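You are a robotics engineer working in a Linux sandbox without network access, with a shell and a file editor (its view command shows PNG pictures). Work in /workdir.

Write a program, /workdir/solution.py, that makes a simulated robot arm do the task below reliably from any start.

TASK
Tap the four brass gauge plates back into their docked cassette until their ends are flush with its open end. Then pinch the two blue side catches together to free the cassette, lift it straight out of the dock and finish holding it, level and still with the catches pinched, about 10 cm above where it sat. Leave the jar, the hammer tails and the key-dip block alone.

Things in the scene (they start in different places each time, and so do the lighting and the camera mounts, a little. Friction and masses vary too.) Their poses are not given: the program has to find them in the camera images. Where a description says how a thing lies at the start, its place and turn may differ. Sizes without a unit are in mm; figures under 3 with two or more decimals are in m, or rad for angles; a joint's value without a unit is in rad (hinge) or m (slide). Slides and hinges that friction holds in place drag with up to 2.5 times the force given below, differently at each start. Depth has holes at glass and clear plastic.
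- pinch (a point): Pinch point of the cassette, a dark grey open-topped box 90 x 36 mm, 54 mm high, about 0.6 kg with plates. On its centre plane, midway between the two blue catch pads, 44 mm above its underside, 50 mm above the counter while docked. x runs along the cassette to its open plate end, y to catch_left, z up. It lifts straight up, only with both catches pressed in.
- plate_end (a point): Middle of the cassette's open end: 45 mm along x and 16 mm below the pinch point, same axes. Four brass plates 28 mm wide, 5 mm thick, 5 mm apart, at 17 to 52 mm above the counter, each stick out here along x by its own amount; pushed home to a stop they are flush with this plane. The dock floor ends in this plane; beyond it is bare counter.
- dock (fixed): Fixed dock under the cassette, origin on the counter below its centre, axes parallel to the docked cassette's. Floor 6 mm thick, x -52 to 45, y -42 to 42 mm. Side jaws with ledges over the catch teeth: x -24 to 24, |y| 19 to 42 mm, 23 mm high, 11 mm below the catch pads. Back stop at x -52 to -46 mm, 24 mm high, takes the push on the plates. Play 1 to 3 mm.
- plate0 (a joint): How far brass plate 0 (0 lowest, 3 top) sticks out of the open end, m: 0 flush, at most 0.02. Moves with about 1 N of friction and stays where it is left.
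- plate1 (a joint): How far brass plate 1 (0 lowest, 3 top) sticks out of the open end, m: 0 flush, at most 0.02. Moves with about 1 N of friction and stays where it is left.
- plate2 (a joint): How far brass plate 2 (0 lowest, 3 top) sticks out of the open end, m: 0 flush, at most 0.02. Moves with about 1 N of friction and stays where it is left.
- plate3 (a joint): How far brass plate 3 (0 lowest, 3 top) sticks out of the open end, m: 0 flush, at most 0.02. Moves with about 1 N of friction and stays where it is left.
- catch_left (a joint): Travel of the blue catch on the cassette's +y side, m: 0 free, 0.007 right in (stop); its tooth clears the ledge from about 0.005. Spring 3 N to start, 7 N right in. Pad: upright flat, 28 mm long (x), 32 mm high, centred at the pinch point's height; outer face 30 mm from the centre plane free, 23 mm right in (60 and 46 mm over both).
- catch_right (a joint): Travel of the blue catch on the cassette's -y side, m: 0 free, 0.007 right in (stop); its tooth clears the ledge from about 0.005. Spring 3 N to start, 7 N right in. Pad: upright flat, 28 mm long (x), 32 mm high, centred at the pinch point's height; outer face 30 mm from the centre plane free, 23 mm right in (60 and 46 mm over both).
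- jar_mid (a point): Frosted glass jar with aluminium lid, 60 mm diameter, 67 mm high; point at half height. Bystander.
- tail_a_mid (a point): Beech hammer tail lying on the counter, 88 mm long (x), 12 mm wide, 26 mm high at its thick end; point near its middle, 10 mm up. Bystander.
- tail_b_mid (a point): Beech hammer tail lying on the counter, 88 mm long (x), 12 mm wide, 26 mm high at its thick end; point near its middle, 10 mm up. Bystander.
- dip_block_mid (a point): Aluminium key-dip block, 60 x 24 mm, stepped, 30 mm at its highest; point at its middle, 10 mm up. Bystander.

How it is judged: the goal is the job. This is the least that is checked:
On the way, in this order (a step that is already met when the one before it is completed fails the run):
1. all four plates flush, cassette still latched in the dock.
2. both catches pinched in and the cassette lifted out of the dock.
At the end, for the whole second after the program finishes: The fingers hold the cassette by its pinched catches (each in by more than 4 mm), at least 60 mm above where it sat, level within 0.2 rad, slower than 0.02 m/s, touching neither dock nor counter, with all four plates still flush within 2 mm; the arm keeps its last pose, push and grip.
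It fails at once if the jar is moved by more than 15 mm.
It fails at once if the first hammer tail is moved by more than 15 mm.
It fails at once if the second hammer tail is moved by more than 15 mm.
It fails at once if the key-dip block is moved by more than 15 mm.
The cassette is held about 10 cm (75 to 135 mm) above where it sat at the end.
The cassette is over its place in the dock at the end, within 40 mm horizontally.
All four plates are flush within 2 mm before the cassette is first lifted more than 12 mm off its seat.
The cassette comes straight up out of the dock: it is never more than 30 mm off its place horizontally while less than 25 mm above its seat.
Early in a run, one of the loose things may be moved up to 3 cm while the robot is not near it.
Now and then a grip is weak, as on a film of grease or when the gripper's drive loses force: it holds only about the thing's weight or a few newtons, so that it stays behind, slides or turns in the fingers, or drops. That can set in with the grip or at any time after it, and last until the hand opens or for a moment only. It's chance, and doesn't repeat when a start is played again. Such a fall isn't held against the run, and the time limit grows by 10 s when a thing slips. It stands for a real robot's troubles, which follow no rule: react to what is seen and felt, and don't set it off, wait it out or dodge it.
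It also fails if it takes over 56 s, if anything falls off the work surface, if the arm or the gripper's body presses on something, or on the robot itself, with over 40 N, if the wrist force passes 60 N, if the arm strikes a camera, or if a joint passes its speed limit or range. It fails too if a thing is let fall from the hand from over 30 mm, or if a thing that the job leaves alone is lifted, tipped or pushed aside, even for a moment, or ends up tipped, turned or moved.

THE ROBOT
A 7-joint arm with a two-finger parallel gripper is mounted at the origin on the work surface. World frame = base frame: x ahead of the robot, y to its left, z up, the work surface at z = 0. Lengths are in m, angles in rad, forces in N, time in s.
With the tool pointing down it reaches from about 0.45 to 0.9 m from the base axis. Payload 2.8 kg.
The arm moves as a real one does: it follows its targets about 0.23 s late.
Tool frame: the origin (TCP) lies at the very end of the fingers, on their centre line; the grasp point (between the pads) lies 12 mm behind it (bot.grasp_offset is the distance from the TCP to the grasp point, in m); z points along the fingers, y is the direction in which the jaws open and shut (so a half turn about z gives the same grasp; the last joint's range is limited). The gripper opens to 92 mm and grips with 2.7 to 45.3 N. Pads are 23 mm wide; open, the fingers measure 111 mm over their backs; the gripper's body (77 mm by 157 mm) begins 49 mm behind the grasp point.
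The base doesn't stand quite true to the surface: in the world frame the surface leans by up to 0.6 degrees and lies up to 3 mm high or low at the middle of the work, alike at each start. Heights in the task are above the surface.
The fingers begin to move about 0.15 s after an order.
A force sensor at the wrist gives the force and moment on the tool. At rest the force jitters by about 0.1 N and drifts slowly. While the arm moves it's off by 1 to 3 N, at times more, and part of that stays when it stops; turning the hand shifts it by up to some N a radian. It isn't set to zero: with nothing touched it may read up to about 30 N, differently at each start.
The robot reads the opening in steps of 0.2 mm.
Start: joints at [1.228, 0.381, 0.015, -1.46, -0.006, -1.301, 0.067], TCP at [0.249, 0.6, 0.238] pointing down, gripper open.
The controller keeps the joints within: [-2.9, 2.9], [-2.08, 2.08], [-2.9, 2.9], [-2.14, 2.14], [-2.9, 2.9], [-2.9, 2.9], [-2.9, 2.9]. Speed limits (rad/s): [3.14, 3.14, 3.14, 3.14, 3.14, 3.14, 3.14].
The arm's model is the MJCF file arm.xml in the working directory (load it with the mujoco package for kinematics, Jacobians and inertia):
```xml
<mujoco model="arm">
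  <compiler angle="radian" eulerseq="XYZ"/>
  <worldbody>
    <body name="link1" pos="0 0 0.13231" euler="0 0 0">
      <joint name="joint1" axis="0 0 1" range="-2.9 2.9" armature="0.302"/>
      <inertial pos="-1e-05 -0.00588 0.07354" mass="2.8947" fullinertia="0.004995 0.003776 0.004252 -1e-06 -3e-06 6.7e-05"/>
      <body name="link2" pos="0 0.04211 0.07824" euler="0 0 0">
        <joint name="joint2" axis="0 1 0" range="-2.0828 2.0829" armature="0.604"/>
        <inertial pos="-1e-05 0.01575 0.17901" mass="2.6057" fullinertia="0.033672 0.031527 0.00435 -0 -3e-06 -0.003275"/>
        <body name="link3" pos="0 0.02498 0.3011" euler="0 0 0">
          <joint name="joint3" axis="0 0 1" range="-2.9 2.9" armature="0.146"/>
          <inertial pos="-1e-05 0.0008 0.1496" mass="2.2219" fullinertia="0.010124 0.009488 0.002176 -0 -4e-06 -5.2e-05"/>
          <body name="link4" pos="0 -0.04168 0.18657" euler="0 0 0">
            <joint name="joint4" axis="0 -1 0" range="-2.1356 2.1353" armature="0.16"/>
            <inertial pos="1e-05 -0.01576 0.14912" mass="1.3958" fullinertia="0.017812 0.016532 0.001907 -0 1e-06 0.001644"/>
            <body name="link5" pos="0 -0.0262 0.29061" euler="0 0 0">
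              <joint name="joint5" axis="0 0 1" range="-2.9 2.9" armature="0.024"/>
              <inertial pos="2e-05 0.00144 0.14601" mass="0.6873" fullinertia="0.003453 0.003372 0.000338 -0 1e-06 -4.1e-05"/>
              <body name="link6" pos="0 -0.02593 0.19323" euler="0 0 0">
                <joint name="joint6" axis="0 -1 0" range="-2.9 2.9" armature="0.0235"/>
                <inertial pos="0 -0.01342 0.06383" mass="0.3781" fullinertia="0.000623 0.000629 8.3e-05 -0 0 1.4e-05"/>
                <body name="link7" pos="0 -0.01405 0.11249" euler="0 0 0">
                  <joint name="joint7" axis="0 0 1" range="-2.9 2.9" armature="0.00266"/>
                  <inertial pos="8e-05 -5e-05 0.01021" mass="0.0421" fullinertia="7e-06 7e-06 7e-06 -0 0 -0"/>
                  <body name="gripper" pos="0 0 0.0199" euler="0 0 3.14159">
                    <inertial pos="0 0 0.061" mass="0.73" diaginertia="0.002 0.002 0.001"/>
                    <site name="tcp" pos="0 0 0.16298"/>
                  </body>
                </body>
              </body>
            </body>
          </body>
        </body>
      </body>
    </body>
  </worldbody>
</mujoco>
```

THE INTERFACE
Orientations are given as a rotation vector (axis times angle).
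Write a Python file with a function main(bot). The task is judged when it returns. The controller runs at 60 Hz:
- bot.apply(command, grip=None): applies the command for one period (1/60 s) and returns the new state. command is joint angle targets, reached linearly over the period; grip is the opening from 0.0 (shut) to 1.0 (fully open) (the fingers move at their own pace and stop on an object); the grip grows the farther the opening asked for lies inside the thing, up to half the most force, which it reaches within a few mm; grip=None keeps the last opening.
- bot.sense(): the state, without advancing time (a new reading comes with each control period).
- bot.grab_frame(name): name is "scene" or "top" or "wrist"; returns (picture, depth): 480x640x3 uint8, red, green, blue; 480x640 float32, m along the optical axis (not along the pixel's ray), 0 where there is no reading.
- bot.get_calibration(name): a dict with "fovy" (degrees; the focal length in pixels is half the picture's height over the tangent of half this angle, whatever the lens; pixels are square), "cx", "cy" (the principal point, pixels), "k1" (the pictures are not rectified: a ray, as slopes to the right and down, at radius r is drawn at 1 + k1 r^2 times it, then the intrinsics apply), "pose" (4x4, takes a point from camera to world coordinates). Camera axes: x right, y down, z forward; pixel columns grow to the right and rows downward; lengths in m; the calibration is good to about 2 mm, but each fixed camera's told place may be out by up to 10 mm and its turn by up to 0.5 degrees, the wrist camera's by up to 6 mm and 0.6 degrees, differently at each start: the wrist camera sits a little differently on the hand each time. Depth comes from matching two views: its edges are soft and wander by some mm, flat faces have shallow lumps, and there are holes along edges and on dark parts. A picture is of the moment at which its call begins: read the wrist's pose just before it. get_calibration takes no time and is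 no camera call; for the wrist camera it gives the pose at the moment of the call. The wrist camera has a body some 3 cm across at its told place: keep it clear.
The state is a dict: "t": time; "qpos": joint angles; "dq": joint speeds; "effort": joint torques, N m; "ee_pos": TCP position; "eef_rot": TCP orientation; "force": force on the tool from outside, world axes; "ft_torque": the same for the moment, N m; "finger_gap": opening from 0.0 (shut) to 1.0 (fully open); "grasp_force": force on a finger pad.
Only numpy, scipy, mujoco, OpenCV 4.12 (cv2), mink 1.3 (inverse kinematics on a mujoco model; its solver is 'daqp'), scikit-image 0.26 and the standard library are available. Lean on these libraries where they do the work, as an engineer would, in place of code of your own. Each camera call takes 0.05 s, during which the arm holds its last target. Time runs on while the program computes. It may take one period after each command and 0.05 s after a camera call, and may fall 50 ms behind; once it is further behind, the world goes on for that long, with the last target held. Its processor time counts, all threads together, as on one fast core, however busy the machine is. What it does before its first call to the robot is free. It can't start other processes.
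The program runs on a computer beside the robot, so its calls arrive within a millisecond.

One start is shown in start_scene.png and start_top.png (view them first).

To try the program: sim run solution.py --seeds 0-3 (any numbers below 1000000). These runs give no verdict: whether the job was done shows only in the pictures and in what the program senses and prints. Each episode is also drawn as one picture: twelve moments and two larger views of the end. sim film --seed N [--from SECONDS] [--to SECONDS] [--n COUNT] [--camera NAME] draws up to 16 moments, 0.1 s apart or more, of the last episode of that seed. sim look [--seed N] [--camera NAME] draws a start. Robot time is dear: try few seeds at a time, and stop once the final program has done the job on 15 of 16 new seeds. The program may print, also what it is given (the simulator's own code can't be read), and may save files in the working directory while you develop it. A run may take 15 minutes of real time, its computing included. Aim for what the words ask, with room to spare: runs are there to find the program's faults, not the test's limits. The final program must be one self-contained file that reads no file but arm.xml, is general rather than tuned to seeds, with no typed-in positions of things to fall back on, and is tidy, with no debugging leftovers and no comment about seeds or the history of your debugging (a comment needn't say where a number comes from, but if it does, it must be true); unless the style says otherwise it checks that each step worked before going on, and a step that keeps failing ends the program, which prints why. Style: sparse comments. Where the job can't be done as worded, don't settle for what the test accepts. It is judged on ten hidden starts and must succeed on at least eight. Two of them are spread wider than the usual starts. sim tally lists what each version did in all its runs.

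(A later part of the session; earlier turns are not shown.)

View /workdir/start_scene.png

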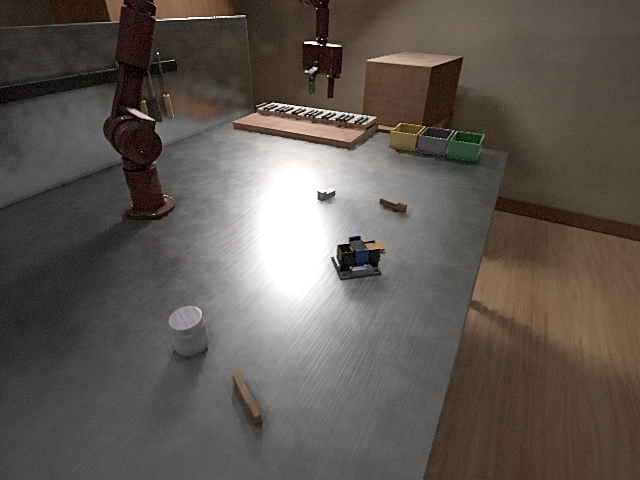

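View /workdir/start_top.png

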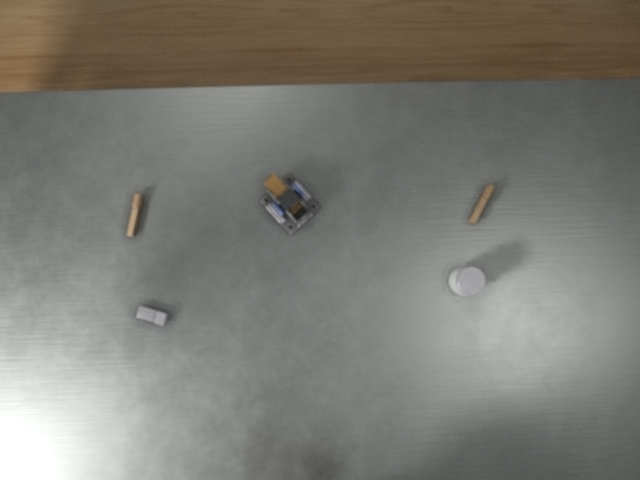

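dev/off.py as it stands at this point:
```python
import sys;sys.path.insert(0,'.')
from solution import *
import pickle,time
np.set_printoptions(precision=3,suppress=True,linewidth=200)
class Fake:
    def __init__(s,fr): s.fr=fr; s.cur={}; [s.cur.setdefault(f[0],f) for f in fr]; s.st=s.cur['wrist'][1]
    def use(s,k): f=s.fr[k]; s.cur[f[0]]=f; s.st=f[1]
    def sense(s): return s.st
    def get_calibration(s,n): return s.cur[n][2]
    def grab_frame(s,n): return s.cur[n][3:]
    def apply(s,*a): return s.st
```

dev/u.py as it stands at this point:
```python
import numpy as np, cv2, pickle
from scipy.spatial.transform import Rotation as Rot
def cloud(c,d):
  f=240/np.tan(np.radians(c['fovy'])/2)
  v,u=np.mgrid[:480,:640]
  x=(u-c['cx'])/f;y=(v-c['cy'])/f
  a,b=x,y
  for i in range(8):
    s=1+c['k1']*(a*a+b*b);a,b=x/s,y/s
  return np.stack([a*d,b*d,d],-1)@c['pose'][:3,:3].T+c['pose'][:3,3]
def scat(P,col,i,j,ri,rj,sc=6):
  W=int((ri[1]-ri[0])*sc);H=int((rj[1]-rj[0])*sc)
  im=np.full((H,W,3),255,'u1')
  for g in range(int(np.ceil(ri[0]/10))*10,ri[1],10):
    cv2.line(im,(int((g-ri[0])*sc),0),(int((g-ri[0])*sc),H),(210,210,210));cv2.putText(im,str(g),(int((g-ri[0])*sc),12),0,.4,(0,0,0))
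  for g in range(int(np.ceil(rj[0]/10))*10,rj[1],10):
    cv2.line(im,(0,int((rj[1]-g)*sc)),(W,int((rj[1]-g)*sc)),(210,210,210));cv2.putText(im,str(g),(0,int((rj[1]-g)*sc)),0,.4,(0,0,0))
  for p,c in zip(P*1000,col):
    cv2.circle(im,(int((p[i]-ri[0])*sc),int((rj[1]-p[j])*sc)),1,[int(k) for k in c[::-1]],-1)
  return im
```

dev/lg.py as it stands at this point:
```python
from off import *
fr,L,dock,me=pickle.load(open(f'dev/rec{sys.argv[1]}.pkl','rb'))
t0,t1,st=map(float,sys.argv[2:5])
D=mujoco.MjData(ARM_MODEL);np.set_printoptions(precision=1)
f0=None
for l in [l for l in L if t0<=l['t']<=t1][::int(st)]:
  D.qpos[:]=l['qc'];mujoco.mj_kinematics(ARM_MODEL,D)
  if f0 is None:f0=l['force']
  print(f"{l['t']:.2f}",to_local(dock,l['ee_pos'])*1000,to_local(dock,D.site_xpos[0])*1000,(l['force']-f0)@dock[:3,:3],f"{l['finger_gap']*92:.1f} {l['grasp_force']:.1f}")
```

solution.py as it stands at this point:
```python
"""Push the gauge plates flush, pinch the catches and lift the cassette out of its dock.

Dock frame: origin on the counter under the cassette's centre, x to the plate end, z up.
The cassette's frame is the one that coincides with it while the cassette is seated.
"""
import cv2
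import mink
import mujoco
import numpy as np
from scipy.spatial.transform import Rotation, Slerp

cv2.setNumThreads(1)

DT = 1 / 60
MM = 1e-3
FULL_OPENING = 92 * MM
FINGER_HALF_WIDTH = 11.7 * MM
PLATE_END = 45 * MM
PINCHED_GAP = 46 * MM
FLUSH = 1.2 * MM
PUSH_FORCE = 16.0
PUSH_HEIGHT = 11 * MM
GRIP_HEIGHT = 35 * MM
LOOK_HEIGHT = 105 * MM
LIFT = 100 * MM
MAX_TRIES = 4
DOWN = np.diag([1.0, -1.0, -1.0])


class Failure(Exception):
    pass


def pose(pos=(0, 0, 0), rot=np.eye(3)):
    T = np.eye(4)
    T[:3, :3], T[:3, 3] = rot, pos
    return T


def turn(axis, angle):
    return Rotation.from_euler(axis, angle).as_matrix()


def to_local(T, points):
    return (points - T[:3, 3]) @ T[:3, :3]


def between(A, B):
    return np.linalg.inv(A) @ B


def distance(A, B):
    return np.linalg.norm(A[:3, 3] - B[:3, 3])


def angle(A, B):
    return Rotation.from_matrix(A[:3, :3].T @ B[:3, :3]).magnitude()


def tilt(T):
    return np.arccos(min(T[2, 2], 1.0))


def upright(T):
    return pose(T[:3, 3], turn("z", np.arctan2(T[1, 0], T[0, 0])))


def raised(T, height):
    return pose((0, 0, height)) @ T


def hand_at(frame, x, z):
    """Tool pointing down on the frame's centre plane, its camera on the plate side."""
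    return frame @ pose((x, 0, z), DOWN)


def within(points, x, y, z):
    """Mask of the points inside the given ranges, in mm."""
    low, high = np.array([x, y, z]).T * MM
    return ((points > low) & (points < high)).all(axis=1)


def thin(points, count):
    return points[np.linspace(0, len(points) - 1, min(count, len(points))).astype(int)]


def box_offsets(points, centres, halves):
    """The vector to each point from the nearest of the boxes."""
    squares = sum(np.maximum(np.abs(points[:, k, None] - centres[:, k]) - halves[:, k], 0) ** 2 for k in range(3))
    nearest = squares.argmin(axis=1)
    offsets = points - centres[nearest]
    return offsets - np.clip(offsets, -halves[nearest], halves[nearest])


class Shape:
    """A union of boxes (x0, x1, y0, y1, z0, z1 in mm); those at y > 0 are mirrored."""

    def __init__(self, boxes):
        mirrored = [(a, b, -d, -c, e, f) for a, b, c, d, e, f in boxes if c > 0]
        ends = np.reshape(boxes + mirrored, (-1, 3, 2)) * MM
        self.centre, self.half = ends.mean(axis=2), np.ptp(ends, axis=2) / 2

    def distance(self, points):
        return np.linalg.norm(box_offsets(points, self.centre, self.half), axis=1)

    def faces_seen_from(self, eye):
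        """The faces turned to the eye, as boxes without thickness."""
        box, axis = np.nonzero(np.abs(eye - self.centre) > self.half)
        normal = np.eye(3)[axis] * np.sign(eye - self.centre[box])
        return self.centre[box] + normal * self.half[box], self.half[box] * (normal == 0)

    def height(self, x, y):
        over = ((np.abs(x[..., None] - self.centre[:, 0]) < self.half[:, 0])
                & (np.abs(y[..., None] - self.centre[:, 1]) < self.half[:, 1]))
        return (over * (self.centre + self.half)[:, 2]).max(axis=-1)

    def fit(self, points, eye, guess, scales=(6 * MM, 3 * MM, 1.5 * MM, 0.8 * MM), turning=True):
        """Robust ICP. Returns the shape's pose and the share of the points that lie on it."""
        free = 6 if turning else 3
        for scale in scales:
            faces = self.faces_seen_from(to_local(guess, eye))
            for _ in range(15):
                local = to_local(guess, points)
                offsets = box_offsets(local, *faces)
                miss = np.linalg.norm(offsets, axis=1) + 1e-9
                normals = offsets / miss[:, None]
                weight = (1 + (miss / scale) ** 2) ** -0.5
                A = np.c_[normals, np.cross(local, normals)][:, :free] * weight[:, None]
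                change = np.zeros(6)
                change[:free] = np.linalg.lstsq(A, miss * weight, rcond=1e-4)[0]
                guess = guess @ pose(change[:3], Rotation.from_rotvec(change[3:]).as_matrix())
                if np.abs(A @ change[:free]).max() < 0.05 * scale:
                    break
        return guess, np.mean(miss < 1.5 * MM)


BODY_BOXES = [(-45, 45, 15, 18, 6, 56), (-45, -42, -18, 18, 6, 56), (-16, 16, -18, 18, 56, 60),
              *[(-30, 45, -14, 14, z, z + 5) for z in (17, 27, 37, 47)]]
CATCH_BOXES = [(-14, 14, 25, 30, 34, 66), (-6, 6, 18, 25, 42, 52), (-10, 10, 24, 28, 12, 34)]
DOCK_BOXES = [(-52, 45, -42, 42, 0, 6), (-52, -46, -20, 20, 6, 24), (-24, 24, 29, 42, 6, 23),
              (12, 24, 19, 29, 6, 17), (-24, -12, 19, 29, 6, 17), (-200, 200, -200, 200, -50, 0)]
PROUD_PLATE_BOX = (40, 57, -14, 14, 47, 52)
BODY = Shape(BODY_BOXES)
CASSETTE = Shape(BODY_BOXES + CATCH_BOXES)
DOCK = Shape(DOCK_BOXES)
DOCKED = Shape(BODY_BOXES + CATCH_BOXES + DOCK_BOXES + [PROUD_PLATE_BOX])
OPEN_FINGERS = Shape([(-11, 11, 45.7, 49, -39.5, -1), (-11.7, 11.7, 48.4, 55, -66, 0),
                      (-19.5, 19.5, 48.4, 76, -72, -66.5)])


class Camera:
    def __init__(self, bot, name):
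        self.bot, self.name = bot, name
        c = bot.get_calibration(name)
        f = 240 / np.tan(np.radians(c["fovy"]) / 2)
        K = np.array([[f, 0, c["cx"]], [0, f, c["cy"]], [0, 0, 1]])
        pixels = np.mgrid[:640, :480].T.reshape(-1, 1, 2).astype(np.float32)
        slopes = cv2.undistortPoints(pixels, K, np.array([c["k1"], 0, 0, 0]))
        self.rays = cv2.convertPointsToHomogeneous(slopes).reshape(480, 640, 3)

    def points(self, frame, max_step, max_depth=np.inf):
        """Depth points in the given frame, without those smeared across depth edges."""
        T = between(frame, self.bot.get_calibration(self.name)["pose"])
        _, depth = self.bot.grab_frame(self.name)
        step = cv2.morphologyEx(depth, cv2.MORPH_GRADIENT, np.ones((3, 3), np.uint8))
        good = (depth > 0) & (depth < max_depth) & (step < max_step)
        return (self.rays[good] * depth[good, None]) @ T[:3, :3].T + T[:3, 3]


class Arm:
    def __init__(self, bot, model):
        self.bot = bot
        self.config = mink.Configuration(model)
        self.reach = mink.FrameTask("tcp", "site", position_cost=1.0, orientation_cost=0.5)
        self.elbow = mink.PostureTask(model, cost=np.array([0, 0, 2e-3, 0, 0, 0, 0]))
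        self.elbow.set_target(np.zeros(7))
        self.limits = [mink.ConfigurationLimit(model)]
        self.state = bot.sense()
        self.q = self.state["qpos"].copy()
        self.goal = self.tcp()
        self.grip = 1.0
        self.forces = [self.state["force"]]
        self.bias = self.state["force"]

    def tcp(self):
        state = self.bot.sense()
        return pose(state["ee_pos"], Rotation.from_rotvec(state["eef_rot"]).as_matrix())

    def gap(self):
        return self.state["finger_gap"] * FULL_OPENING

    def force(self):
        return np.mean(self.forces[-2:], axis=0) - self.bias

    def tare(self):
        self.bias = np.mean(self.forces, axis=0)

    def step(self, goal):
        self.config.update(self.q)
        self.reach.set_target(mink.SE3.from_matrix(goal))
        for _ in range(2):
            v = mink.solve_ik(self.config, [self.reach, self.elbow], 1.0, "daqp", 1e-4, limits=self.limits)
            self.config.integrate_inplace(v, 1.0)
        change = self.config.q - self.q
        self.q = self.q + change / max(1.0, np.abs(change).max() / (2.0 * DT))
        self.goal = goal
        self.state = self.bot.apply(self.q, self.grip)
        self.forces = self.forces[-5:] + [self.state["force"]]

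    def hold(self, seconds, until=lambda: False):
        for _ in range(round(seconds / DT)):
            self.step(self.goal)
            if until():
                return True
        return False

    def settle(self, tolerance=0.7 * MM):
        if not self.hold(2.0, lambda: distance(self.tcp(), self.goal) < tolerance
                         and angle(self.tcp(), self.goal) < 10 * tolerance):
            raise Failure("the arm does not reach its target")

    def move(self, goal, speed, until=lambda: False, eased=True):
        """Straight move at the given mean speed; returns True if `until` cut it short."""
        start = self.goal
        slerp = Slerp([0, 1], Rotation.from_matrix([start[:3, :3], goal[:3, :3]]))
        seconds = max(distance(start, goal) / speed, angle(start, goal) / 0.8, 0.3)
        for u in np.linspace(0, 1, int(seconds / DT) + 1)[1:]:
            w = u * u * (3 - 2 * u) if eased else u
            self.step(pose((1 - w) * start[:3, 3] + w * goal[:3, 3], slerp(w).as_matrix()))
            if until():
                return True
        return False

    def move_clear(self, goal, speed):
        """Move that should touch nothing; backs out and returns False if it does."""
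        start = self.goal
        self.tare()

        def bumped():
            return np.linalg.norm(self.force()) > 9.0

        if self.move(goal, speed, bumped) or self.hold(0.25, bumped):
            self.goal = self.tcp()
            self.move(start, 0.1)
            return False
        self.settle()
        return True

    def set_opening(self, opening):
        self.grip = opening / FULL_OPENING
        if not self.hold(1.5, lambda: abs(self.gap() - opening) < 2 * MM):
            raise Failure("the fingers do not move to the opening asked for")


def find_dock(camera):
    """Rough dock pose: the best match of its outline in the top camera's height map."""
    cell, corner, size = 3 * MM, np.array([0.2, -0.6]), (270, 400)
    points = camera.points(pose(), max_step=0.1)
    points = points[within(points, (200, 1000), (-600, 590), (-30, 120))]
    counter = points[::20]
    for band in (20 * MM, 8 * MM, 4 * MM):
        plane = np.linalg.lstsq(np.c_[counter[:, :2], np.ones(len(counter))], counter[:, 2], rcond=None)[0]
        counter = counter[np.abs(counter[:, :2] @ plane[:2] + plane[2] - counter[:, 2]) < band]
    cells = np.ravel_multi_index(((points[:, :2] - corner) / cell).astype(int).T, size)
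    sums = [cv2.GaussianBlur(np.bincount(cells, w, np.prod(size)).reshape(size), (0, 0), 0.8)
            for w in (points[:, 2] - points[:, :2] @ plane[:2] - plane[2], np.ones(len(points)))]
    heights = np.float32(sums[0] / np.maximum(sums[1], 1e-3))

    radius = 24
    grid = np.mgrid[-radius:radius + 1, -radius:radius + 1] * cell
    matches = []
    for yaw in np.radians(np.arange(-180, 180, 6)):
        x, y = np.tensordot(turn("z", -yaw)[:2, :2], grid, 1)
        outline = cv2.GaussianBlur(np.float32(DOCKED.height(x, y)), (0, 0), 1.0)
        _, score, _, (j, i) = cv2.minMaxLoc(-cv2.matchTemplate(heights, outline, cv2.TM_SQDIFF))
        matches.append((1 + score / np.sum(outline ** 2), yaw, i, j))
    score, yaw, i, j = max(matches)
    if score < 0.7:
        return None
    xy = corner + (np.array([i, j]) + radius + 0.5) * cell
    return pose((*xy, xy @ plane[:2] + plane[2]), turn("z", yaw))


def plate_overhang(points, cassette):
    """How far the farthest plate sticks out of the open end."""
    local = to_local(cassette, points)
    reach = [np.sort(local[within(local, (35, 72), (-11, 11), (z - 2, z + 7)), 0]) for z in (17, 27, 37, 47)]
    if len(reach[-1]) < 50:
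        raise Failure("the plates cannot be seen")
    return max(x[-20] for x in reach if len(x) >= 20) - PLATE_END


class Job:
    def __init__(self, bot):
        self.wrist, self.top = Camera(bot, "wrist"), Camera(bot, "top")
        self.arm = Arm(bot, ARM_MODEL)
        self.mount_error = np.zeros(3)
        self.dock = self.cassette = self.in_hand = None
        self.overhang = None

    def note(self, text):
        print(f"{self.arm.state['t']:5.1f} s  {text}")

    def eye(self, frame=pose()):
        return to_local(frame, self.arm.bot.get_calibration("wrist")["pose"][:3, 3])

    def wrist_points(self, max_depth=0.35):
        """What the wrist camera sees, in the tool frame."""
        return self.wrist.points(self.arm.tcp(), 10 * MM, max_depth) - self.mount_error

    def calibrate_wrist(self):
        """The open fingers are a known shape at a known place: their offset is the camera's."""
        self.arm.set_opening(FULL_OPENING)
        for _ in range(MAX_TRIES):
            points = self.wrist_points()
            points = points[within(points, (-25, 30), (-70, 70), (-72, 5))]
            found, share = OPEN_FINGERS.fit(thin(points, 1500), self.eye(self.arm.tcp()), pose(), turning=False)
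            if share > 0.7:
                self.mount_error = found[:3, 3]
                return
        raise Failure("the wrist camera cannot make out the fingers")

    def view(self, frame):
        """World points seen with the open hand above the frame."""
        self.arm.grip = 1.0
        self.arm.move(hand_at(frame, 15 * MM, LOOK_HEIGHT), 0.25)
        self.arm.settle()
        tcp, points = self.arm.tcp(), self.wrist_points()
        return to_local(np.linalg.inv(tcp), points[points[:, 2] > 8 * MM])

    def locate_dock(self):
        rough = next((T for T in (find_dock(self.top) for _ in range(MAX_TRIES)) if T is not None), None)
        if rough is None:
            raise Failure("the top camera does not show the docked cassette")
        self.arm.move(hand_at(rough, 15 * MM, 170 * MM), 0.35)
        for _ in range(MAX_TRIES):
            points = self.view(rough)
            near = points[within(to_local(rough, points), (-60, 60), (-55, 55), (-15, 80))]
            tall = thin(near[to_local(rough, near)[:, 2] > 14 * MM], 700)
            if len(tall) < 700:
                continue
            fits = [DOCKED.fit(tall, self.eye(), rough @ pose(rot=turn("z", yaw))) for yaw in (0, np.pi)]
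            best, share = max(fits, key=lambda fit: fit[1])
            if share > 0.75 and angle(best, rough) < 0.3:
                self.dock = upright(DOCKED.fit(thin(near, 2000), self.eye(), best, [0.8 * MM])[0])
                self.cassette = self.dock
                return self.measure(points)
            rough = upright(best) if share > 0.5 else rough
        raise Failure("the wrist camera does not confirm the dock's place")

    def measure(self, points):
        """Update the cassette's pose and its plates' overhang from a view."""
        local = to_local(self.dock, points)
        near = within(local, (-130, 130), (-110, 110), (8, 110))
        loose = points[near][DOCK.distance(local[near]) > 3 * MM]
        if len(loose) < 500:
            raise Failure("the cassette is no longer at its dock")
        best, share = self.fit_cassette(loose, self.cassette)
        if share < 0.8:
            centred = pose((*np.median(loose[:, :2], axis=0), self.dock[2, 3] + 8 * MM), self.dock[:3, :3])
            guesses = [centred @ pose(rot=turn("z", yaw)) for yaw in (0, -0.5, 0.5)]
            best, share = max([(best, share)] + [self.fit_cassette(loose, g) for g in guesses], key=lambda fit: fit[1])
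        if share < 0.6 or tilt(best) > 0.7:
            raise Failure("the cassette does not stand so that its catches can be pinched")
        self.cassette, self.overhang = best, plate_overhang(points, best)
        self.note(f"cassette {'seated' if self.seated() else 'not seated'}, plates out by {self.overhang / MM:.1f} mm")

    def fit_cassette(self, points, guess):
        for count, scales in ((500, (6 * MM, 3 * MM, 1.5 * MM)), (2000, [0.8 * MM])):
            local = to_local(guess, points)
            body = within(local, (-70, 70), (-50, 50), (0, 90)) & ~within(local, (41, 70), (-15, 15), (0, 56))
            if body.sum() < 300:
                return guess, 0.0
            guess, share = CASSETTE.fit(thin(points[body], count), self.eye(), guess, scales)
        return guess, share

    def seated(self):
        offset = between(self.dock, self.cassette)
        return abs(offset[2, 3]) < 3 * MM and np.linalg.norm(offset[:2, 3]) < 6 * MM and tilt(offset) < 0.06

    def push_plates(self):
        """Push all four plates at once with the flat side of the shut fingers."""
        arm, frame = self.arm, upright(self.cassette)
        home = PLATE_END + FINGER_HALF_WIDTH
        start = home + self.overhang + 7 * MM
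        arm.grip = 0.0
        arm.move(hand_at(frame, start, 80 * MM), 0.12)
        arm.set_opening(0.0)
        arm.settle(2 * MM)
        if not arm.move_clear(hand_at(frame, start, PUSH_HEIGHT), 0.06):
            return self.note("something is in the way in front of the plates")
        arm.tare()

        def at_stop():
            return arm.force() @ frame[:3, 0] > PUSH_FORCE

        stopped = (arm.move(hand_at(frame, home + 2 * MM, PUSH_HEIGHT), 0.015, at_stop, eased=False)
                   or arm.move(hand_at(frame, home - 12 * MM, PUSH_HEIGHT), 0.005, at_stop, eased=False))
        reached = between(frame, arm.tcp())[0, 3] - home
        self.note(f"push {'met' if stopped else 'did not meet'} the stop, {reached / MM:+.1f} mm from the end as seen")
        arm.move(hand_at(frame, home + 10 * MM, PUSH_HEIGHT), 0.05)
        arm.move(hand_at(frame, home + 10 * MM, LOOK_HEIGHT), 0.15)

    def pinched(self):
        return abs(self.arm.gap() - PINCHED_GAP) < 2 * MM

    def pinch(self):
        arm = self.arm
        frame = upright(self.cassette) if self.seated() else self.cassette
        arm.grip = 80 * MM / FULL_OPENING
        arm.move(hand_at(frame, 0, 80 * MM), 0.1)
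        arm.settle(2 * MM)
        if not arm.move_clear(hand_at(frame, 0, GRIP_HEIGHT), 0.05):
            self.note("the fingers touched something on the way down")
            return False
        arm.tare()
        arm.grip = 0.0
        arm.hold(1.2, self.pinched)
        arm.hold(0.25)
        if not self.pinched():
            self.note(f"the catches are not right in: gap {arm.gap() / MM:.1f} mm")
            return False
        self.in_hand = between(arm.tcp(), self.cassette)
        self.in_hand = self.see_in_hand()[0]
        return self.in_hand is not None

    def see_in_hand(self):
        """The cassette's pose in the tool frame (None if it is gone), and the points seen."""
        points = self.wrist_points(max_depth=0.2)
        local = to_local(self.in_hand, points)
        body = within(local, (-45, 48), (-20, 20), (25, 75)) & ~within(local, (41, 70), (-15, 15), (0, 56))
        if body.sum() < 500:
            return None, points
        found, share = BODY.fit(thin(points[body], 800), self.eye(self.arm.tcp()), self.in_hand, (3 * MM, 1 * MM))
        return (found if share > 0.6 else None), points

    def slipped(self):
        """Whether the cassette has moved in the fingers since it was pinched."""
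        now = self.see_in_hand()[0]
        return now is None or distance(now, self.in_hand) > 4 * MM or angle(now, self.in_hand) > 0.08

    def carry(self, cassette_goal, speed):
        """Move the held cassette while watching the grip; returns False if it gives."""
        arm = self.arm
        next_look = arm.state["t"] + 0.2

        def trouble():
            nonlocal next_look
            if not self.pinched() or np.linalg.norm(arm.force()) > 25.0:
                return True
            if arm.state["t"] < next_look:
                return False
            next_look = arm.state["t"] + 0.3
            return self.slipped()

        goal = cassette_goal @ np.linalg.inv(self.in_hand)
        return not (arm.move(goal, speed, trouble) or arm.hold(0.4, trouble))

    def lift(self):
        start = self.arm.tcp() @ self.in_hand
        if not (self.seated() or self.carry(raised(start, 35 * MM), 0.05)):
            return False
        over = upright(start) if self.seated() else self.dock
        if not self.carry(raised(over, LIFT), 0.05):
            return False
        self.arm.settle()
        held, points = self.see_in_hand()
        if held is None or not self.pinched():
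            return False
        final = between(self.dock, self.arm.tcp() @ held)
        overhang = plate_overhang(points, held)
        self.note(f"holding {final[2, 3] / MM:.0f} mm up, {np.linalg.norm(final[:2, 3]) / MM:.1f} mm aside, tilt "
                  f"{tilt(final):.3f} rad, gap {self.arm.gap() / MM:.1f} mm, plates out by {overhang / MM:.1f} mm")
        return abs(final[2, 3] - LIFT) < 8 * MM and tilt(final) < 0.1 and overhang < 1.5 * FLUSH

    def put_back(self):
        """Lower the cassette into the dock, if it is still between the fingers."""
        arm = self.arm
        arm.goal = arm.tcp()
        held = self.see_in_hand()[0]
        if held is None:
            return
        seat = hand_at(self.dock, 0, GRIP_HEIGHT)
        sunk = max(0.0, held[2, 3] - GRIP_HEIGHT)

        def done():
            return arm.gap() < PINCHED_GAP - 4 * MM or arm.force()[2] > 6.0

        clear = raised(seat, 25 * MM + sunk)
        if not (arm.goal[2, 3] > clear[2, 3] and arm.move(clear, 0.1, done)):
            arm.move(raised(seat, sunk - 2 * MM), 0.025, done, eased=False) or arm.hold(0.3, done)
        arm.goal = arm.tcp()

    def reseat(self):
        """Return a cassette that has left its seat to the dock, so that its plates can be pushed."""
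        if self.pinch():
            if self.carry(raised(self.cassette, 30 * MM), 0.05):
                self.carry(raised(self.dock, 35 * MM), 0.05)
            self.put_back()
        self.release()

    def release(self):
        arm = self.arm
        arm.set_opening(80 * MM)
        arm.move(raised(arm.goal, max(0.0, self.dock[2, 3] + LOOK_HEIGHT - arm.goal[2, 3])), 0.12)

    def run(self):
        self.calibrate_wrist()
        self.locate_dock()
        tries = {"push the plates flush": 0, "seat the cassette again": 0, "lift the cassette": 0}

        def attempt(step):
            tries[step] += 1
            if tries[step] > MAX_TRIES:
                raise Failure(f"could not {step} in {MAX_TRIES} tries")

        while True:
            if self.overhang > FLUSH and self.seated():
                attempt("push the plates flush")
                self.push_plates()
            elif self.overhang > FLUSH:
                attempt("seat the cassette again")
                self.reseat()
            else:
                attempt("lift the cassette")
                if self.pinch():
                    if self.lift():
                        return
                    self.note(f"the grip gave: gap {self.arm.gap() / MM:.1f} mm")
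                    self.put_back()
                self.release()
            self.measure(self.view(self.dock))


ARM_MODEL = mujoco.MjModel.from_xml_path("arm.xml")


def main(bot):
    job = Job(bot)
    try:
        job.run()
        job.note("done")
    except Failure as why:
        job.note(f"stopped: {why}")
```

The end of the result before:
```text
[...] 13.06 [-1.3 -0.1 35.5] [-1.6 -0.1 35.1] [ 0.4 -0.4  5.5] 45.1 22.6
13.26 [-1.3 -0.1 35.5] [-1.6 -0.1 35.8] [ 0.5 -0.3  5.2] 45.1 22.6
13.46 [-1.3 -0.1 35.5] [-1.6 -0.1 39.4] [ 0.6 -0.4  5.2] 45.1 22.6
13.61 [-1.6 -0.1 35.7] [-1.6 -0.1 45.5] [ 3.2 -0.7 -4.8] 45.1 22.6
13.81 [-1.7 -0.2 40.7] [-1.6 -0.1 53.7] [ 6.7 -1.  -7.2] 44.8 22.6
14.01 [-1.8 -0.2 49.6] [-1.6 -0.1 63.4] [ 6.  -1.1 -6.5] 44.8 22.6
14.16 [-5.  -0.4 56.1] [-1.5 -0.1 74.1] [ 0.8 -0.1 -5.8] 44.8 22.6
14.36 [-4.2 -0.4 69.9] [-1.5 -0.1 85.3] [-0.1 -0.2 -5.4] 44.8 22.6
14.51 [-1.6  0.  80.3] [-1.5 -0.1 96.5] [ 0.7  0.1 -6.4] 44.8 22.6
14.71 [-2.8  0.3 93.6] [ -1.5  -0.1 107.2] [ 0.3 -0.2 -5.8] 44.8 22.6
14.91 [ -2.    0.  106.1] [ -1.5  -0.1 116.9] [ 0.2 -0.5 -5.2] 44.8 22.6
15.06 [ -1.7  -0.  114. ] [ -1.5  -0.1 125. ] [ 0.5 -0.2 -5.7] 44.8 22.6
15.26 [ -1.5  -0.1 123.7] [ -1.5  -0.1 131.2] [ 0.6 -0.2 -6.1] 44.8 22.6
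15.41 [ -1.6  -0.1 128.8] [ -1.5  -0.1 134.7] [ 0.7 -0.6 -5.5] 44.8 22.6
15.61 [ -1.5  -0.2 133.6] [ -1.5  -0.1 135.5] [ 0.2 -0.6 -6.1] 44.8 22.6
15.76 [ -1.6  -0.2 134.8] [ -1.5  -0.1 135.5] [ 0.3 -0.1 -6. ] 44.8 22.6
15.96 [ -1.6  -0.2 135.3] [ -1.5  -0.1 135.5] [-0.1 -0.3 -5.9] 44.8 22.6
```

```bash
cd /workdir; python - <<'E'
s=open('dev/wrap.txt').read()
s=s.replace("        print('rec',n,","        if job.dock is not None: print('rec',n,")
open('dev/wrap.txt','w').write(s)
E
cat solution.py dev/wrap.txt > dev/run.py; sim run dev/run.py --seeds 0
cat > dev/t2.py <<'E'
from off import *
from u import scat
fr,L,dock,me=pickle.load(open(f'dev/rec{sys.argv[1]}.pkl','rb'))
b=Fake(fr);j=Job(b);j.arm.move=lambda*a:0;j.arm.settle=lambda*a:0
j.calibrate_wrist();print(j.mount_error)
rough=find_dock(j.top);print(rough)
rows=[]
for k in (2,3):
  b.use(k);points=j.view(rough)
  near = points[within(to_local(rough, points), (-60, 60), (-55, 55), (-15, 80))]
  T0=near[to_local(rough, near)[:, 2] > 14 * MM];tall = thin(T0, 700);print(len(T0))
  fits = [DOCKED.fit(tall, j.eye(),rough @ pose(rot=turn("z", yaw))) for yaw in (0, np.pi)]
  for T,s in fits: print(s,between(rough,T)[:3,3],Rotation.from_matrix(between(rough,T)[:3,:3]).as_rotvec())
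  Q=to_local(fits[0][0],near);r=DOCKED.distance(Q);col=cv2.applyColorMap(np.clip(r/.006*255+128,0,255).astype('u1')[:,None],cv2.COLORMAP_TURBO)[:,0,::-1]
  rows.append(cv2.hconcat([scat(Q,col,0,1,(-60,70),(-45,45),5),scat(Q,col,0,2,(-60,70),(-10,80),5),scat(Q,col,1,2,(-50,50),(-10,80),5)]))
cv2.imwrite('z.png',cv2.vconcat(rows))
E
python dev/t2.py 1
```

View /workdir/z.png

```text
seed 0: ran (7.08 s, 0.15 s of it while the program computed)
  peaks (forces smoothed over 0.04 s; joint_speed as a share of its limit): {'wrist_N': 1.24, 'joint_speed': 0.32}
  printed:
      5.7 s  stopped: the wrist camera does not confirm the dock's place
seed 0 drawn, picture: /workdir/pics/film_5_0.png
1 run
[-0.004  0.002 -0.001]
[[ 0.809  0.588  0.     0.568]
 [-0.588  0.809 -0.    -0.097]
 [-0.     0.     1.     0.009]
 [ 0.     0.     0.     1.   ]]
9800
0.53 [0.007 0.006 0.004] [ 0.211 -0.041 -0.047]
0.4614285714285714 [0.004 0.007 0.004] [-0.194 -0.323  3.086]
9663
0.5228571428571429 [0.007 0.006 0.004] [ 0.195 -0.045 -0.039]
0.46285714285714286 [0.004 0.007 0.004] [-0.126 -0.311  3.084]
```

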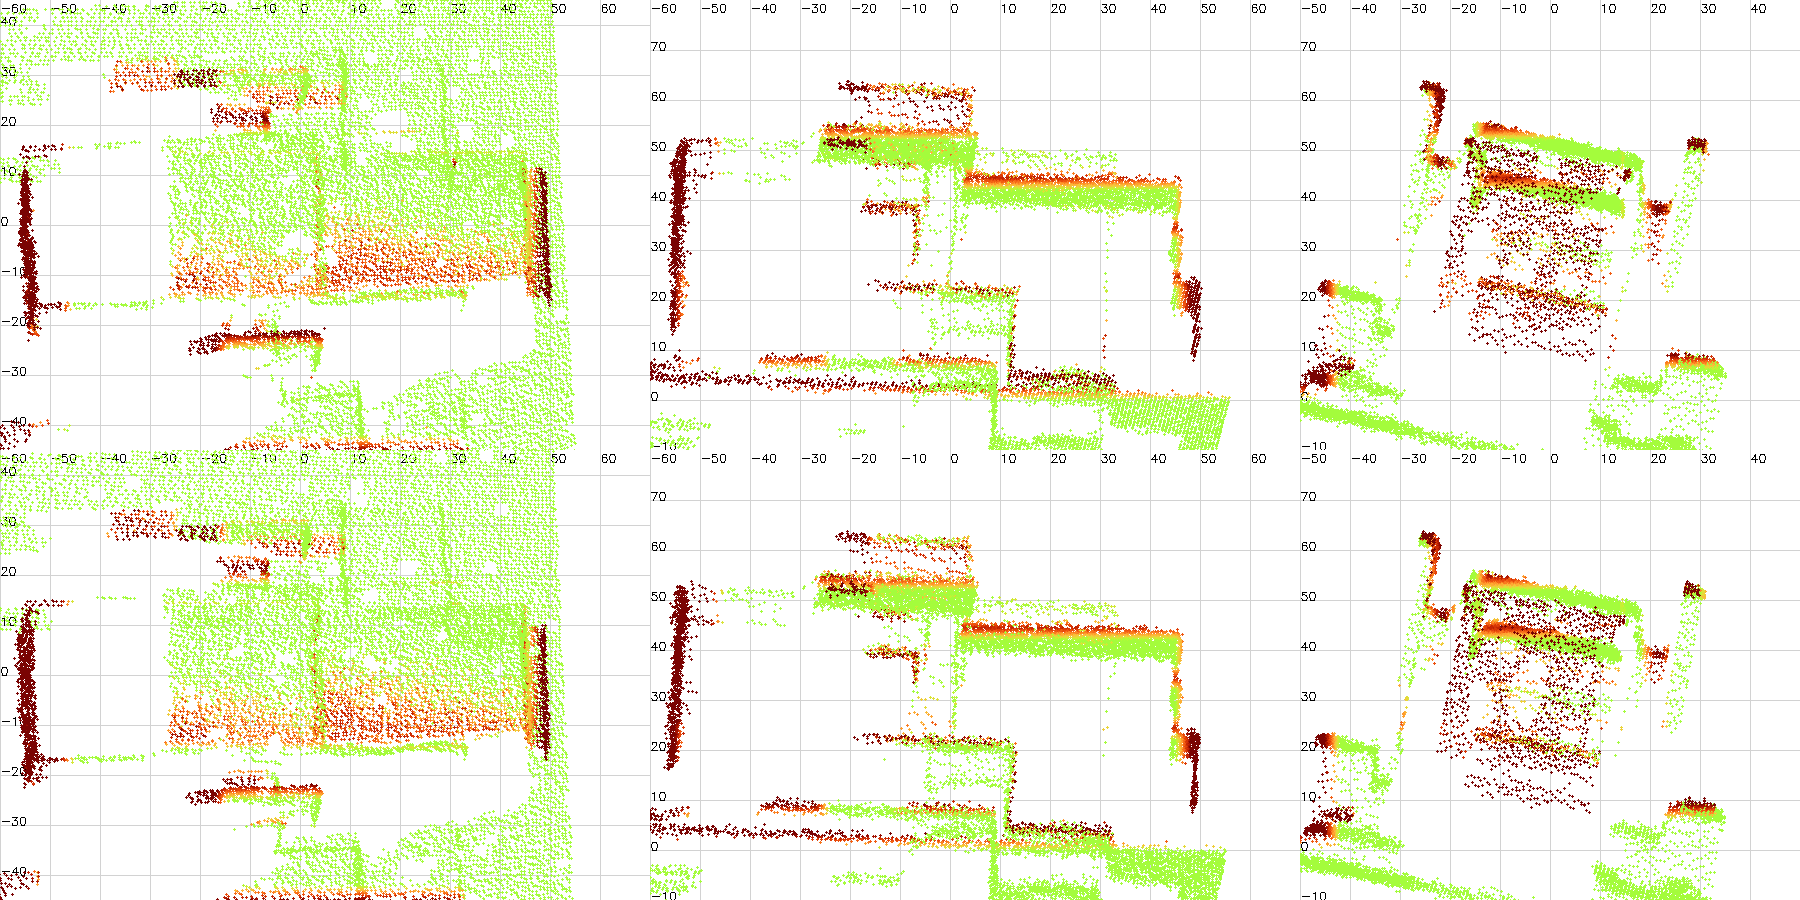

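```bash
cd /workdir; python - <<'E'
s=open('solution.py').read()
a=s.index("def find_dock(camera):");b=s.index("def plate_overhang")
s=s[:a]+'''def match_dock(points):
    """Rough dock pose: where its outline best explains the height map of the points, or None."""
    cell, radius = 3 * MM, 24
    points = points[(np.abs(points[:, :2]).max(axis=1) < 1.1) & (np.abs(points[:, 2] - 0.04) < 0.07)]
    counter = thin(points, 10000)
    for band in (20 * MM, 8 * MM, 4 * MM):
        plane = np.linalg.lstsq(np.c_[counter[:, :2], np.ones(len(counter))], counter[:, 2], rcond=None)[0]
        counter = counter[np.abs(counter[:, :2] @ plane[:2] + plane[2] - counter[:, 2]) < band]

    corner = points[:, :2].min(axis=0) - radius * cell
    cells = ((points[:, :2] - corner) / cell).astype(int)
    size = cells.max(axis=0) + radius + 1
    heights = np.full(size, -1.0, np.float32)
    np.maximum.at(heights, tuple(cells.T), np.float32(points[:, 2] - points[:, :2] @ plane[:2] - plane[2]))
    seen = np.float32(heights > -1)

    grid = np.mgrid[-radius:radius + 1, -radius:radius + 1] * cell
    matches = []
    for yaw in np.radians(np.arange(-180, 180, 6)):
        x, y = np.tensordot(turn("z", -yaw)[:2, :2], grid, 1)
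        outline = cv2.GaussianBlur(np.float32(DOCKED.height(x, y)), (0, 0), 1.0)
        # Drop in squared height error over the cells seen, against a bare counter.
        gain = (2 * cv2.matchTemplate(heights * seen, outline, cv2.TM_CCORR)
                - cv2.matchTemplate(seen, outline ** 2, cv2.TM_CCORR))
        _, score, _, (j, i) = cv2.minMaxLoc(gain / np.sum(outline ** 2))
        matches.append((score, yaw, i, j))
    score, yaw, i, j = max(matches)
    xy = corner + (np.array([i, j]) + radius + 0.5) * cell
    return pose((*xy, xy @ plane[:2] + plane[2]), turn("z", yaw)) if score > 0.4 else None


'''+s[b:]
open('solution.py','w').write(s)
E
cat > dev/t3.py <<'E'
from off import *
import solution,inspect
src=inspect.getsource(solution.match_dock).replace("    score, yaw, i, j = max(matches)\n","    score, yaw, i, j = max(matches)\n    print('score',score,'flip',max(m[0] for m in matches if np.cos(m[1]-yaw)<0 ),'other',max([0]+[m[0] for m in matches if abs(m[2]-i)+abs(m[3]-j)>15]))\n")
exec(src)
for f,k in (('rec0',2),('rec1',2),('p1',6),('p1',4)):
  fr=pickle.load(open(f'dev/{f}.pkl','rb'))[0]
  b=Fake(fr);j=Job(b);j.arm.move=lambda*a:0;j.arm.settle=lambda*a:0
  j.calibrate_wrist()
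  P=j.top.points(pose(),.1);t=time.time();r=match_dock(P[within(P,(200,1000),(-600,600),(-30,120))]);print(f,time.time()-t,r[:3,3],np.arctan2(r[1,0],r[0,0]))
  b.use(k);P=j.view(r);r=match_dock(P[within(to_local(r,P),(-120,120),(-120,120),(-30,90))]);print(r[:3,3],np.arctan2(r[1,0],r[0,0]))
  near = P[within(to_local(r, P), (-60, 60), (-55, 55), (-15, 80))]
  r,s=DOCKED.fit(thin(near,2000),j.eye(),r);print(s,r[:3,3],np.arctan2(r[1,0],r[0,0]),tilt(r))
E
python dev/t3.py
```

```text
score 1.1800283193588257 flip 1.0264105796813965 other 0
rec0 0.14947175979614258 [ 0.565  0.221 -0.006] 0.0
score 1.1958966255187988 flip 1.0757688283920288 other 0
[0.572 0.204 0.001] 0.0
0.9515 [0.568 0.199 0.001] 0.28032539275978197 0.007875053650650832
score 0.9649551510810852 flip 0.8941249847412109 other 0.9483351111412048
rec1 0.15328550338745117 [ 0.517 -0.289  0.011] 0.0
score 0.21115383505821228 flip 0.2083102911710739 other 0
Traceback (most recent call last):
  File "/workdir/dev/t3.py", line 10, in <module>
    b.use(k);P=j.view(r);r=match_dock(P[within(to_local(r,P),(-120,120),(-120,120),(-30,90))]);print(r[:3,3],np.arctan2(r[1,0],r[0,0]))
                                                                                                     ~^^^^^^
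TypeError: 'NoneType' object is not subscriptable
```

```bash
cd /workdir; python - <<'E'
s=open('solution.py').read()
a=s.index("    heights = np.full(size");b=s.index("    grid = np.mgrid[-radius")
s=s[:a]+'''    index = np.ravel_multi_index(cells.T, size)
    total, count = (cv2.GaussianBlur(np.bincount(index, w, size.prod()).reshape(size), (0, 0), 0.6)
                    for w in (points[:, 2] - points[:, :2] @ plane[:2] - plane[2], np.ones(len(points))))
    heights = np.float32(total / np.maximum(count, 1e-3))

'''+s[b:]
a=s.index("        # Drop in squared");b=s.index("    score, yaw, i, j = max(matches)")
s=s[:a]+'''        footprint = np.float32((np.abs(x) < 70 * MM) & (np.abs(y) < 50 * MM))
        error = (cv2.matchTemplate(heights ** 2, footprint, cv2.TM_CCORR)
                 - 2 * cv2.matchTemplate(heights, outline, cv2.TM_CCORR))
        _, score, _, (j, i) = cv2.minMaxLoc(-error / np.sum(outline ** 2))
        matches.append((score, yaw, i, j))
'''+s[b:]
s=s.replace("if score > 0.4 else","if score > 0.6 else").replace("cell, radius = 3 * MM, 24","cell, radius = 3 * MM, 29")
open('solution.py','w').write(s)
E
sed -i 's/^exec(src)/exec(src,globals())/' dev/t3.py; python dev/t3.py
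```

```text
score 0.9453915953636169 flip 0.811191737651825 other 0.6926560401916504
rec0 0.19829654693603516 [ 0.565  0.218 -0.006] 0.3141592653589793
score 0.8235477805137634 flip 0.7500807642936707 other 0
[0.571 0.198 0.001] 0.3141592653589793
0.961 [0.568 0.199 0.001] 0.280476339914664 0.005772757296445246
score 0.959136962890625 flip 0.8338465690612793 other 0.7315344214439392
rec1 0.20317792892456055 [ 0.568 -0.097  0.009] -0.6283185307179586
score 0.8154532313346863 flip 0.7427605986595154 other 0
[ 0.56  -0.095  0.003] -0.6283185307179586
0.9415 [ 0.56  -0.095  0.003] -0.6271996565656335 0.0033790198794765402
score 0.9716834425926208 flip 0.8603788614273071 other 0.7159052491188049
p1 0.1996901035308838 [ 0.562 -0.067  0.006] -0.41887902047863906
score 0.8295679092407227 flip 0.7986246347427368 other 0
[ 0.547 -0.065  0.003] -0.5235987755982988
0.924 [ 0.551 -0.067  0.003] -0.47975837615862854 0.012024105793467011
score 0.9716834425926208 flip 0.8603788614273071 other 0.7159052491188049
p1 0.20050549507141113 [ 0.562 -0.067  0.006] -0.41887902047863906
score 0.8452603220939636 flip 0.8051712512969971 other 0
[ 0.546 -0.065  0.003] -0.5235987755982988
0.9295 [ 0.551 -0.067  0.003] -0.47775076962640106 0.011560198879705764
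```

```bash
cd /workdir; python - <<'E'
s=open('solution.py').read()
s=s.replace('''(-16, 16, -18, 18, 56, 60),
              *[(-30, 45, -14, 14, z, z + 5) for z in (17, 27, 37, 47)]]''','''(-16, 16, -18, 18, 56, 60),
              (-30, 45, -14, 14, 17, 52)]''')
a=s.index("    def locate_dock(self):");b=s.index("    def measure(self")
s=s[:a]+'''    def spot_dock(self):
        for _ in range(MAX_TRIES):
            points = self.top.points(pose(), max_step=0.1)
            rough = match_dock(points[within(points, (200, 1100), (-650, 650), (-30, 110))])
            if rough is not None:
                return rough
        raise Failure("the top camera does not show the docked cassette")

    def locate_dock(self):
        rough = self.spot_dock()
        self.arm.move(hand_at(rough, 15 * MM, 170 * MM), 0.35)
        for _ in range(MAX_TRIES):
            points = self.view(rough)
            found = match_dock(points[within(to_local(rough, points), (-130, 130), (-130, 130), (-30, 90))])
            found = rough if found is None else found
            near = points[within(to_local(found, points), (-60, 60), (-50, 50), (-10, 80))]
            if len(near) < 3000:
                continue
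            found, share = best_of(DOCKED.fit(thin(near, 2500), self.eye(), found @ pose(rot=turn("z", yaw)))
                                   for yaw in (0, np.pi))
            if share < 0.8 or tilt(found) > 0.05:
                continue
            if angle(found, rough) < 0.3:
                self.dock = self.cassette = upright(found)
                return self.measure(points)
            rough = upright(found)
        raise Failure("the wrist camera does not confirm the dock's place")

'''+s[b:]
a=s.index("        if share < 0.8:\n            centred");b=s.index("        if share < 0.6 or tilt(best)")
s=s[:a]+'''        if share < 0.85:
            middle = pose(np.median(loose, axis=0), self.dock[:3, :3])
            guesses = [middle @ pose(rot=turn("yz", (pitch, yaw))) @ pose((-5 * MM, 0, -53 * MM))
                       for yaw in (0, -0.5, 0.5) for pitch in (0, -0.3, 0.3)]
            best, share = best_of([(best, share)] + [self.fit_cassette(loose, guess) for guess in guesses])
'''+s[b:]
s=s.replace("if share < 0.6 or tilt(best)","if share < 0.7 or tilt(best)")
s=s.replace('''def box_offsets(''','''def best_of(fits):
    return max(fits, key=lambda fit: fit[1])


def box_offsets(''')
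s=s.replace("    points = points[(np.abs(points[:, :2]).max(axis=1) < 1.1) & (np.abs(points[:, 2] - 0.04) < 0.07)]\n","")
s=s.replace('''        if not (self.seated() or self.carry(raised(start, 35 * MM), 0.05)):
            return False
        over = upright(start) if self.seated() else self.dock
        if not self.carry(raised(over, LIFT), 0.05):
            return False
''','''        if not (self.carry(raised(start, 28 * MM), 0.025) and self.carry(raised(self.dock, LIFT), 0.055)):
            return False
''')
s=s.replace('''        self.cassette, self.overhang = best, plate_overhang(points, best)
''','''        self.cassette, self.overhang = best, plate_overhang(points, best)
        print(share, between(self.dock,best)[:3,3].round(4), Rotation.from_matrix(between(self.dock,best)[:3,:3]).as_rotvec().round(3)) #DBG
''')
open('solution.py','w').write(s)
E
cat solution.py dev/wrap.txt > dev/run.py; sim run dev/run.py --seeds 0,3,4,5
```

```text
seed 0: ran (20.12 s, 0.4 s of it while the program computed)
  peaks (forces smoothed over 0.04 s; joint_speed as a share of its limit): {'wrist_N': 19.06, 'joint_speed': 0.32}
  printed:
    0.981 [0.0001 0.0001 0.    ] [ 0.004 -0.002 -0.002]
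      3.6 s  cassette seated, plates out by 17.6 mm
     10.0 s  push met the stop, -1.4 mm from the end as seen
    0.9805 [-0.0012 -0.0002  0.    ] [ 0.004 -0.003 -0.003]
     12.3 s  cassette seated, plates out by 0.0 mm
     18.7 s  holding 100 mm up, 0.1 mm aside, tilt 0.003 rad, gap 45.1 mm, plates out by 0.4 mm
     18.7 s  done
    rec 4 mount [-4.13339542  1.82824826 -1.20067346] dock [ 0.56011411 -0.09481875  0.00307669] -36.09603453387778
seed 3: ran (19.46 s, 0.46 s of it while the program computed)
  peaks (forces smoothed over 0.04 s; joint_speed as a share of its limit): {'wrist_N': 20.63, 'joint_speed': 0.33}
  printed:
    0.981 [ 0.0001 -0.0001 -0.0001] [-0.002  0.    -0.   ]
      3.2 s  cassette seated, plates out by 14.1 mm
      9.8 s  push met the stop, -1.6 mm from the end as seen
    0.9795 [-0.0017 -0.0001 -0.0001] [-0.003  0.003 -0.003]
     11.6 s  cassette seated, plates out by -0.0 mm
     18.0 s  holding 100 mm up, 0.2 mm aside, tilt 0.001 rad, gap 45.1 mm, plates out by 0.1 mm
     18.0 s  done
    rec 3 mount [-0.39862013 -0.01980566 -1.86896759] dock [ 0.42822814 -0.02529688  0.00314175] -1.4039493857056249
seed 4: ran (19.26 s, 0.46 s of it while the program computed)
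  peaks (forces smoothed over 0.04 s; joint_speed as a share of its limit): {'wrist_N': 19.07, 'joint_speed': 0.26}
  printed:
    0.9745 [ 0.0002 -0.0003 -0.    ] [-0.008 -0.001 -0.002]
      3.1 s  cassette seated, plates out by 16.4 mm
      9.6 s  push met the stop, -1.5 mm from the end as seen
    0.974 [-0.0014 -0.0001  0.    ] [-0.005  0.001 -0.003]
     11.4 s  cassette seated, plates out by 0.0 mm
     17.8 s  holding 100 mm up, 0.4 mm aside, tilt 0.004 rad, gap 45.1 mm, plates out by 0.4 mm
     17.8 s  done
    rec 2 mount [ 0.05567921 -0.26650768  2.82169281] dock [ 0.52855017  0.10637121 -0.00082925] -15.484355389586714
seed 5: ran (19.27 s, 0.35 s of it while the program computed)
  peaks (forces smoothed over 0.04 s; joint_speed as a share of its limit): {'wrist_N': 19.72, 'joint_speed': 0.25}
  printed:
    0.974 [ 0.0002  0.0003 -0.0001] [-0.004 -0.004 -0.002]
      3.1 s  cassette seated, plates out by 15.7 mm
      9.6 s  push met the stop, -1.9 mm from the end as seen
    0.977 [-0.0012 -0.0001 -0.0001] [-0.011 -0.004  0.   ]
     11.4 s  cassette seated, plates out by 0.0 mm
     17.9 s  holding 100 mm up, 0.0 mm aside, tilt 0.002 rad, gap 45.1 mm, plates out by 0.2 mm
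     17.9 s  done
    rec 5 mount [3.02024745 1.12410115 1.87831987] dock [5.28551868e-01 1.41490105e-01 7.90991753e-05] -14.368042095084704
seed 0 drawn, picture: /workdir/pics/film_9_0.png
seed 3 drawn, picture: /workdir/pics/film_9_3.png
seed 4 drawn, picture: /workdir/pics/film_9_4.png
seed 5 drawn, picture: /workdir/pics/film_9_5.png
4 run
```

```bash
cd /workdir; cat > dev/hook.txt <<'E'
_st={'on':False,'done':False}
def HOOK(r,g):
    if not r.log or _st['done']: return g
    l=r.log[-1]
    if not _st['on'] and g==0 and 0.4<l['finger_gap']<GAP and l['ee_pos'][2]>Z and (l['grasp_force']>15 or (Z==0 and l['ee_pos'][2]<.045)): _st['on']=True;print('inject',l['t'])
    if _st['on']:
        if g>0.5: _st['done']=True;return g
        if MOM:
            _st['n']=_st.get('n',0)+1
            if _st['n']>MOM: return g
        return 0.62
    return g
E
mk(){ (cat solution.py dev/wrap.txt; echo "Z=$2;GAP=$3;MOM=$4"; cat dev/hook.txt) > dev/$1.py; }
mk fa 0.125 .52 0; mk fb 0.07 .52 12; mk fc 0 1.0 0
sim run dev/fa.py --seeds 6; sim run dev/fb.py --seeds 7; sim run dev/fc.py --seeds 8
```

```text
seed 6: stopped at 26.17 s: the program stopped with an error, or used up its computing time (26.17 s, 0.38 s of it while the program computed)
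  peaks (forces smoothed over 0.04 s; joint_speed as a share of its limit): {'wrist_N': 18.58, 'joint_speed': 0.29}
  printed:
    Traceback (most recent call last):
      File "/workdir/dev/fa.py", line 579, in main
        pickle.dump((r.fr,r.log,job.dock,job.mount_error),open(f'dev/rec{n}.pkl','wb'))
        ~~~~~~~~~~~^^^^^^^^^^^^^^^^^^^^^^^^^^^^^^^^^^^^^^^^^^^^^^^^^^^^^^^^^^^^^^^^^^^^
    OSError: [Errno 27] File too large
    0.98 [ 0.0002 -0.0001 -0.    ] [-0.006  0.001  0.003]
      3.1 s  cassette seated, plates out by 15.5 mm
      9.3 s  push met the stop, -1.4 mm from the end as seen
    0.9795 [-0.0015 -0.0002 -0.    ] [-0.006  0.002 -0.001]
     11.3 s  cassette seated, plates out by -0.1 mm
    inject 17.075
     17.3 s  the grip gave: gap 50.6 mm
    0.9715 [0.0002 0.0004 0.0139] [-0.007  0.007 -0.001]
     20.1 s  cassette not seated, plates out by 0.0 mm
     26.1 s  holding 100 mm up, 0.7 mm aside, tilt 0.009 rad, gap 45.1 mm, plates out by 0.3 mm
     26.1 s  done
    rec 6 mount [-0.85961331  1.57997745 -3.69815879] dock [0.55280161 0.07896102 0.00167413] -6.671454686802767
seed 6 drawn, picture: /workdir/pics/film_10_6.png
1 run
seed 7: ran (27.92 s, 0.38 s of it while the program computed)
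  peaks (forces smoothed over 0.04 s; joint_speed as a share of its limit): {'wrist_N': 19.77, 'joint_speed': 0.28}
  printed:
    0.979 [ 0. -0. -0.] [-0.009  0.003 -0.004]
      3.4 s  cassette seated, plates out by 16.2 mm
      9.8 s  push met the stop, -0.7 mm from the end as seen
    0.977 [-0.0014 -0.0003 -0.    ] [-0.009  0.004 -0.003]
     11.6 s  cassette seated, plates out by -0.4 mm
    inject 16.425
     16.6 s  the grip gave: gap 50.6 mm
    0.98 [ 0.0011  0.0002 -0.0001] [-0.009  0.002  0.007]
     20.2 s  cassette seated, plates out by -0.4 mm
     26.5 s  holding 100 mm up, 0.2 mm aside, tilt 0.003 rad, gap 44.8 mm, plates out by 0.2 mm
     26.5 s  done
    rec 7 mount [-0.79641488 -2.07819965 -0.74094918] dock [0.59737281 0.01610174 0.00250443] -30.75958106849054
seed 7 drawn, picture: /workdir/pics/film_11_7.png
1 run
seed 8: ran (23.6 s, 0.43 s of it while the program computed)
  peaks (forces smoothed over 0.04 s; joint_speed as a share of its limit): {'wrist_N': 18.4, 'joint_speed': 0.28}
  printed:
    0.9855 [0.0002 0.0002 0.    ] [-0.006  0.006  0.001]
      2.8 s  cassette seated, plates out by 12.1 mm
      9.1 s  push met the stop, -1.5 mm from the end as seen
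    0.9805 [-0.0013 -0.0001  0.0001] [-0.01   0.006 -0.002]
     10.9 s  cassette seated, plates out by -0.0 mm
    inject 12.8583
     14.3 s  the catches are not right in: gap 57.1 mm
    0.9725 [-0.0012 -0.0007  0.    ] [-0.009  0.005 -0.003]
     15.8 s  cassette seated, plates out by -0.1 mm
     22.2 s  holding 100 mm up, 0.5 mm aside, tilt 0.005 rad, gap 44.8 mm, plates out by 0.2 mm
     22.2 s  done
    rec 8 mount [-2.51353222 -2.58670809 -0.26154747] dock [0.51265792 0.15996651 0.00130782] 39.91972668777641
seed 8 drawn, picture: /workdir/pics/film_12_8.png
1 run
```

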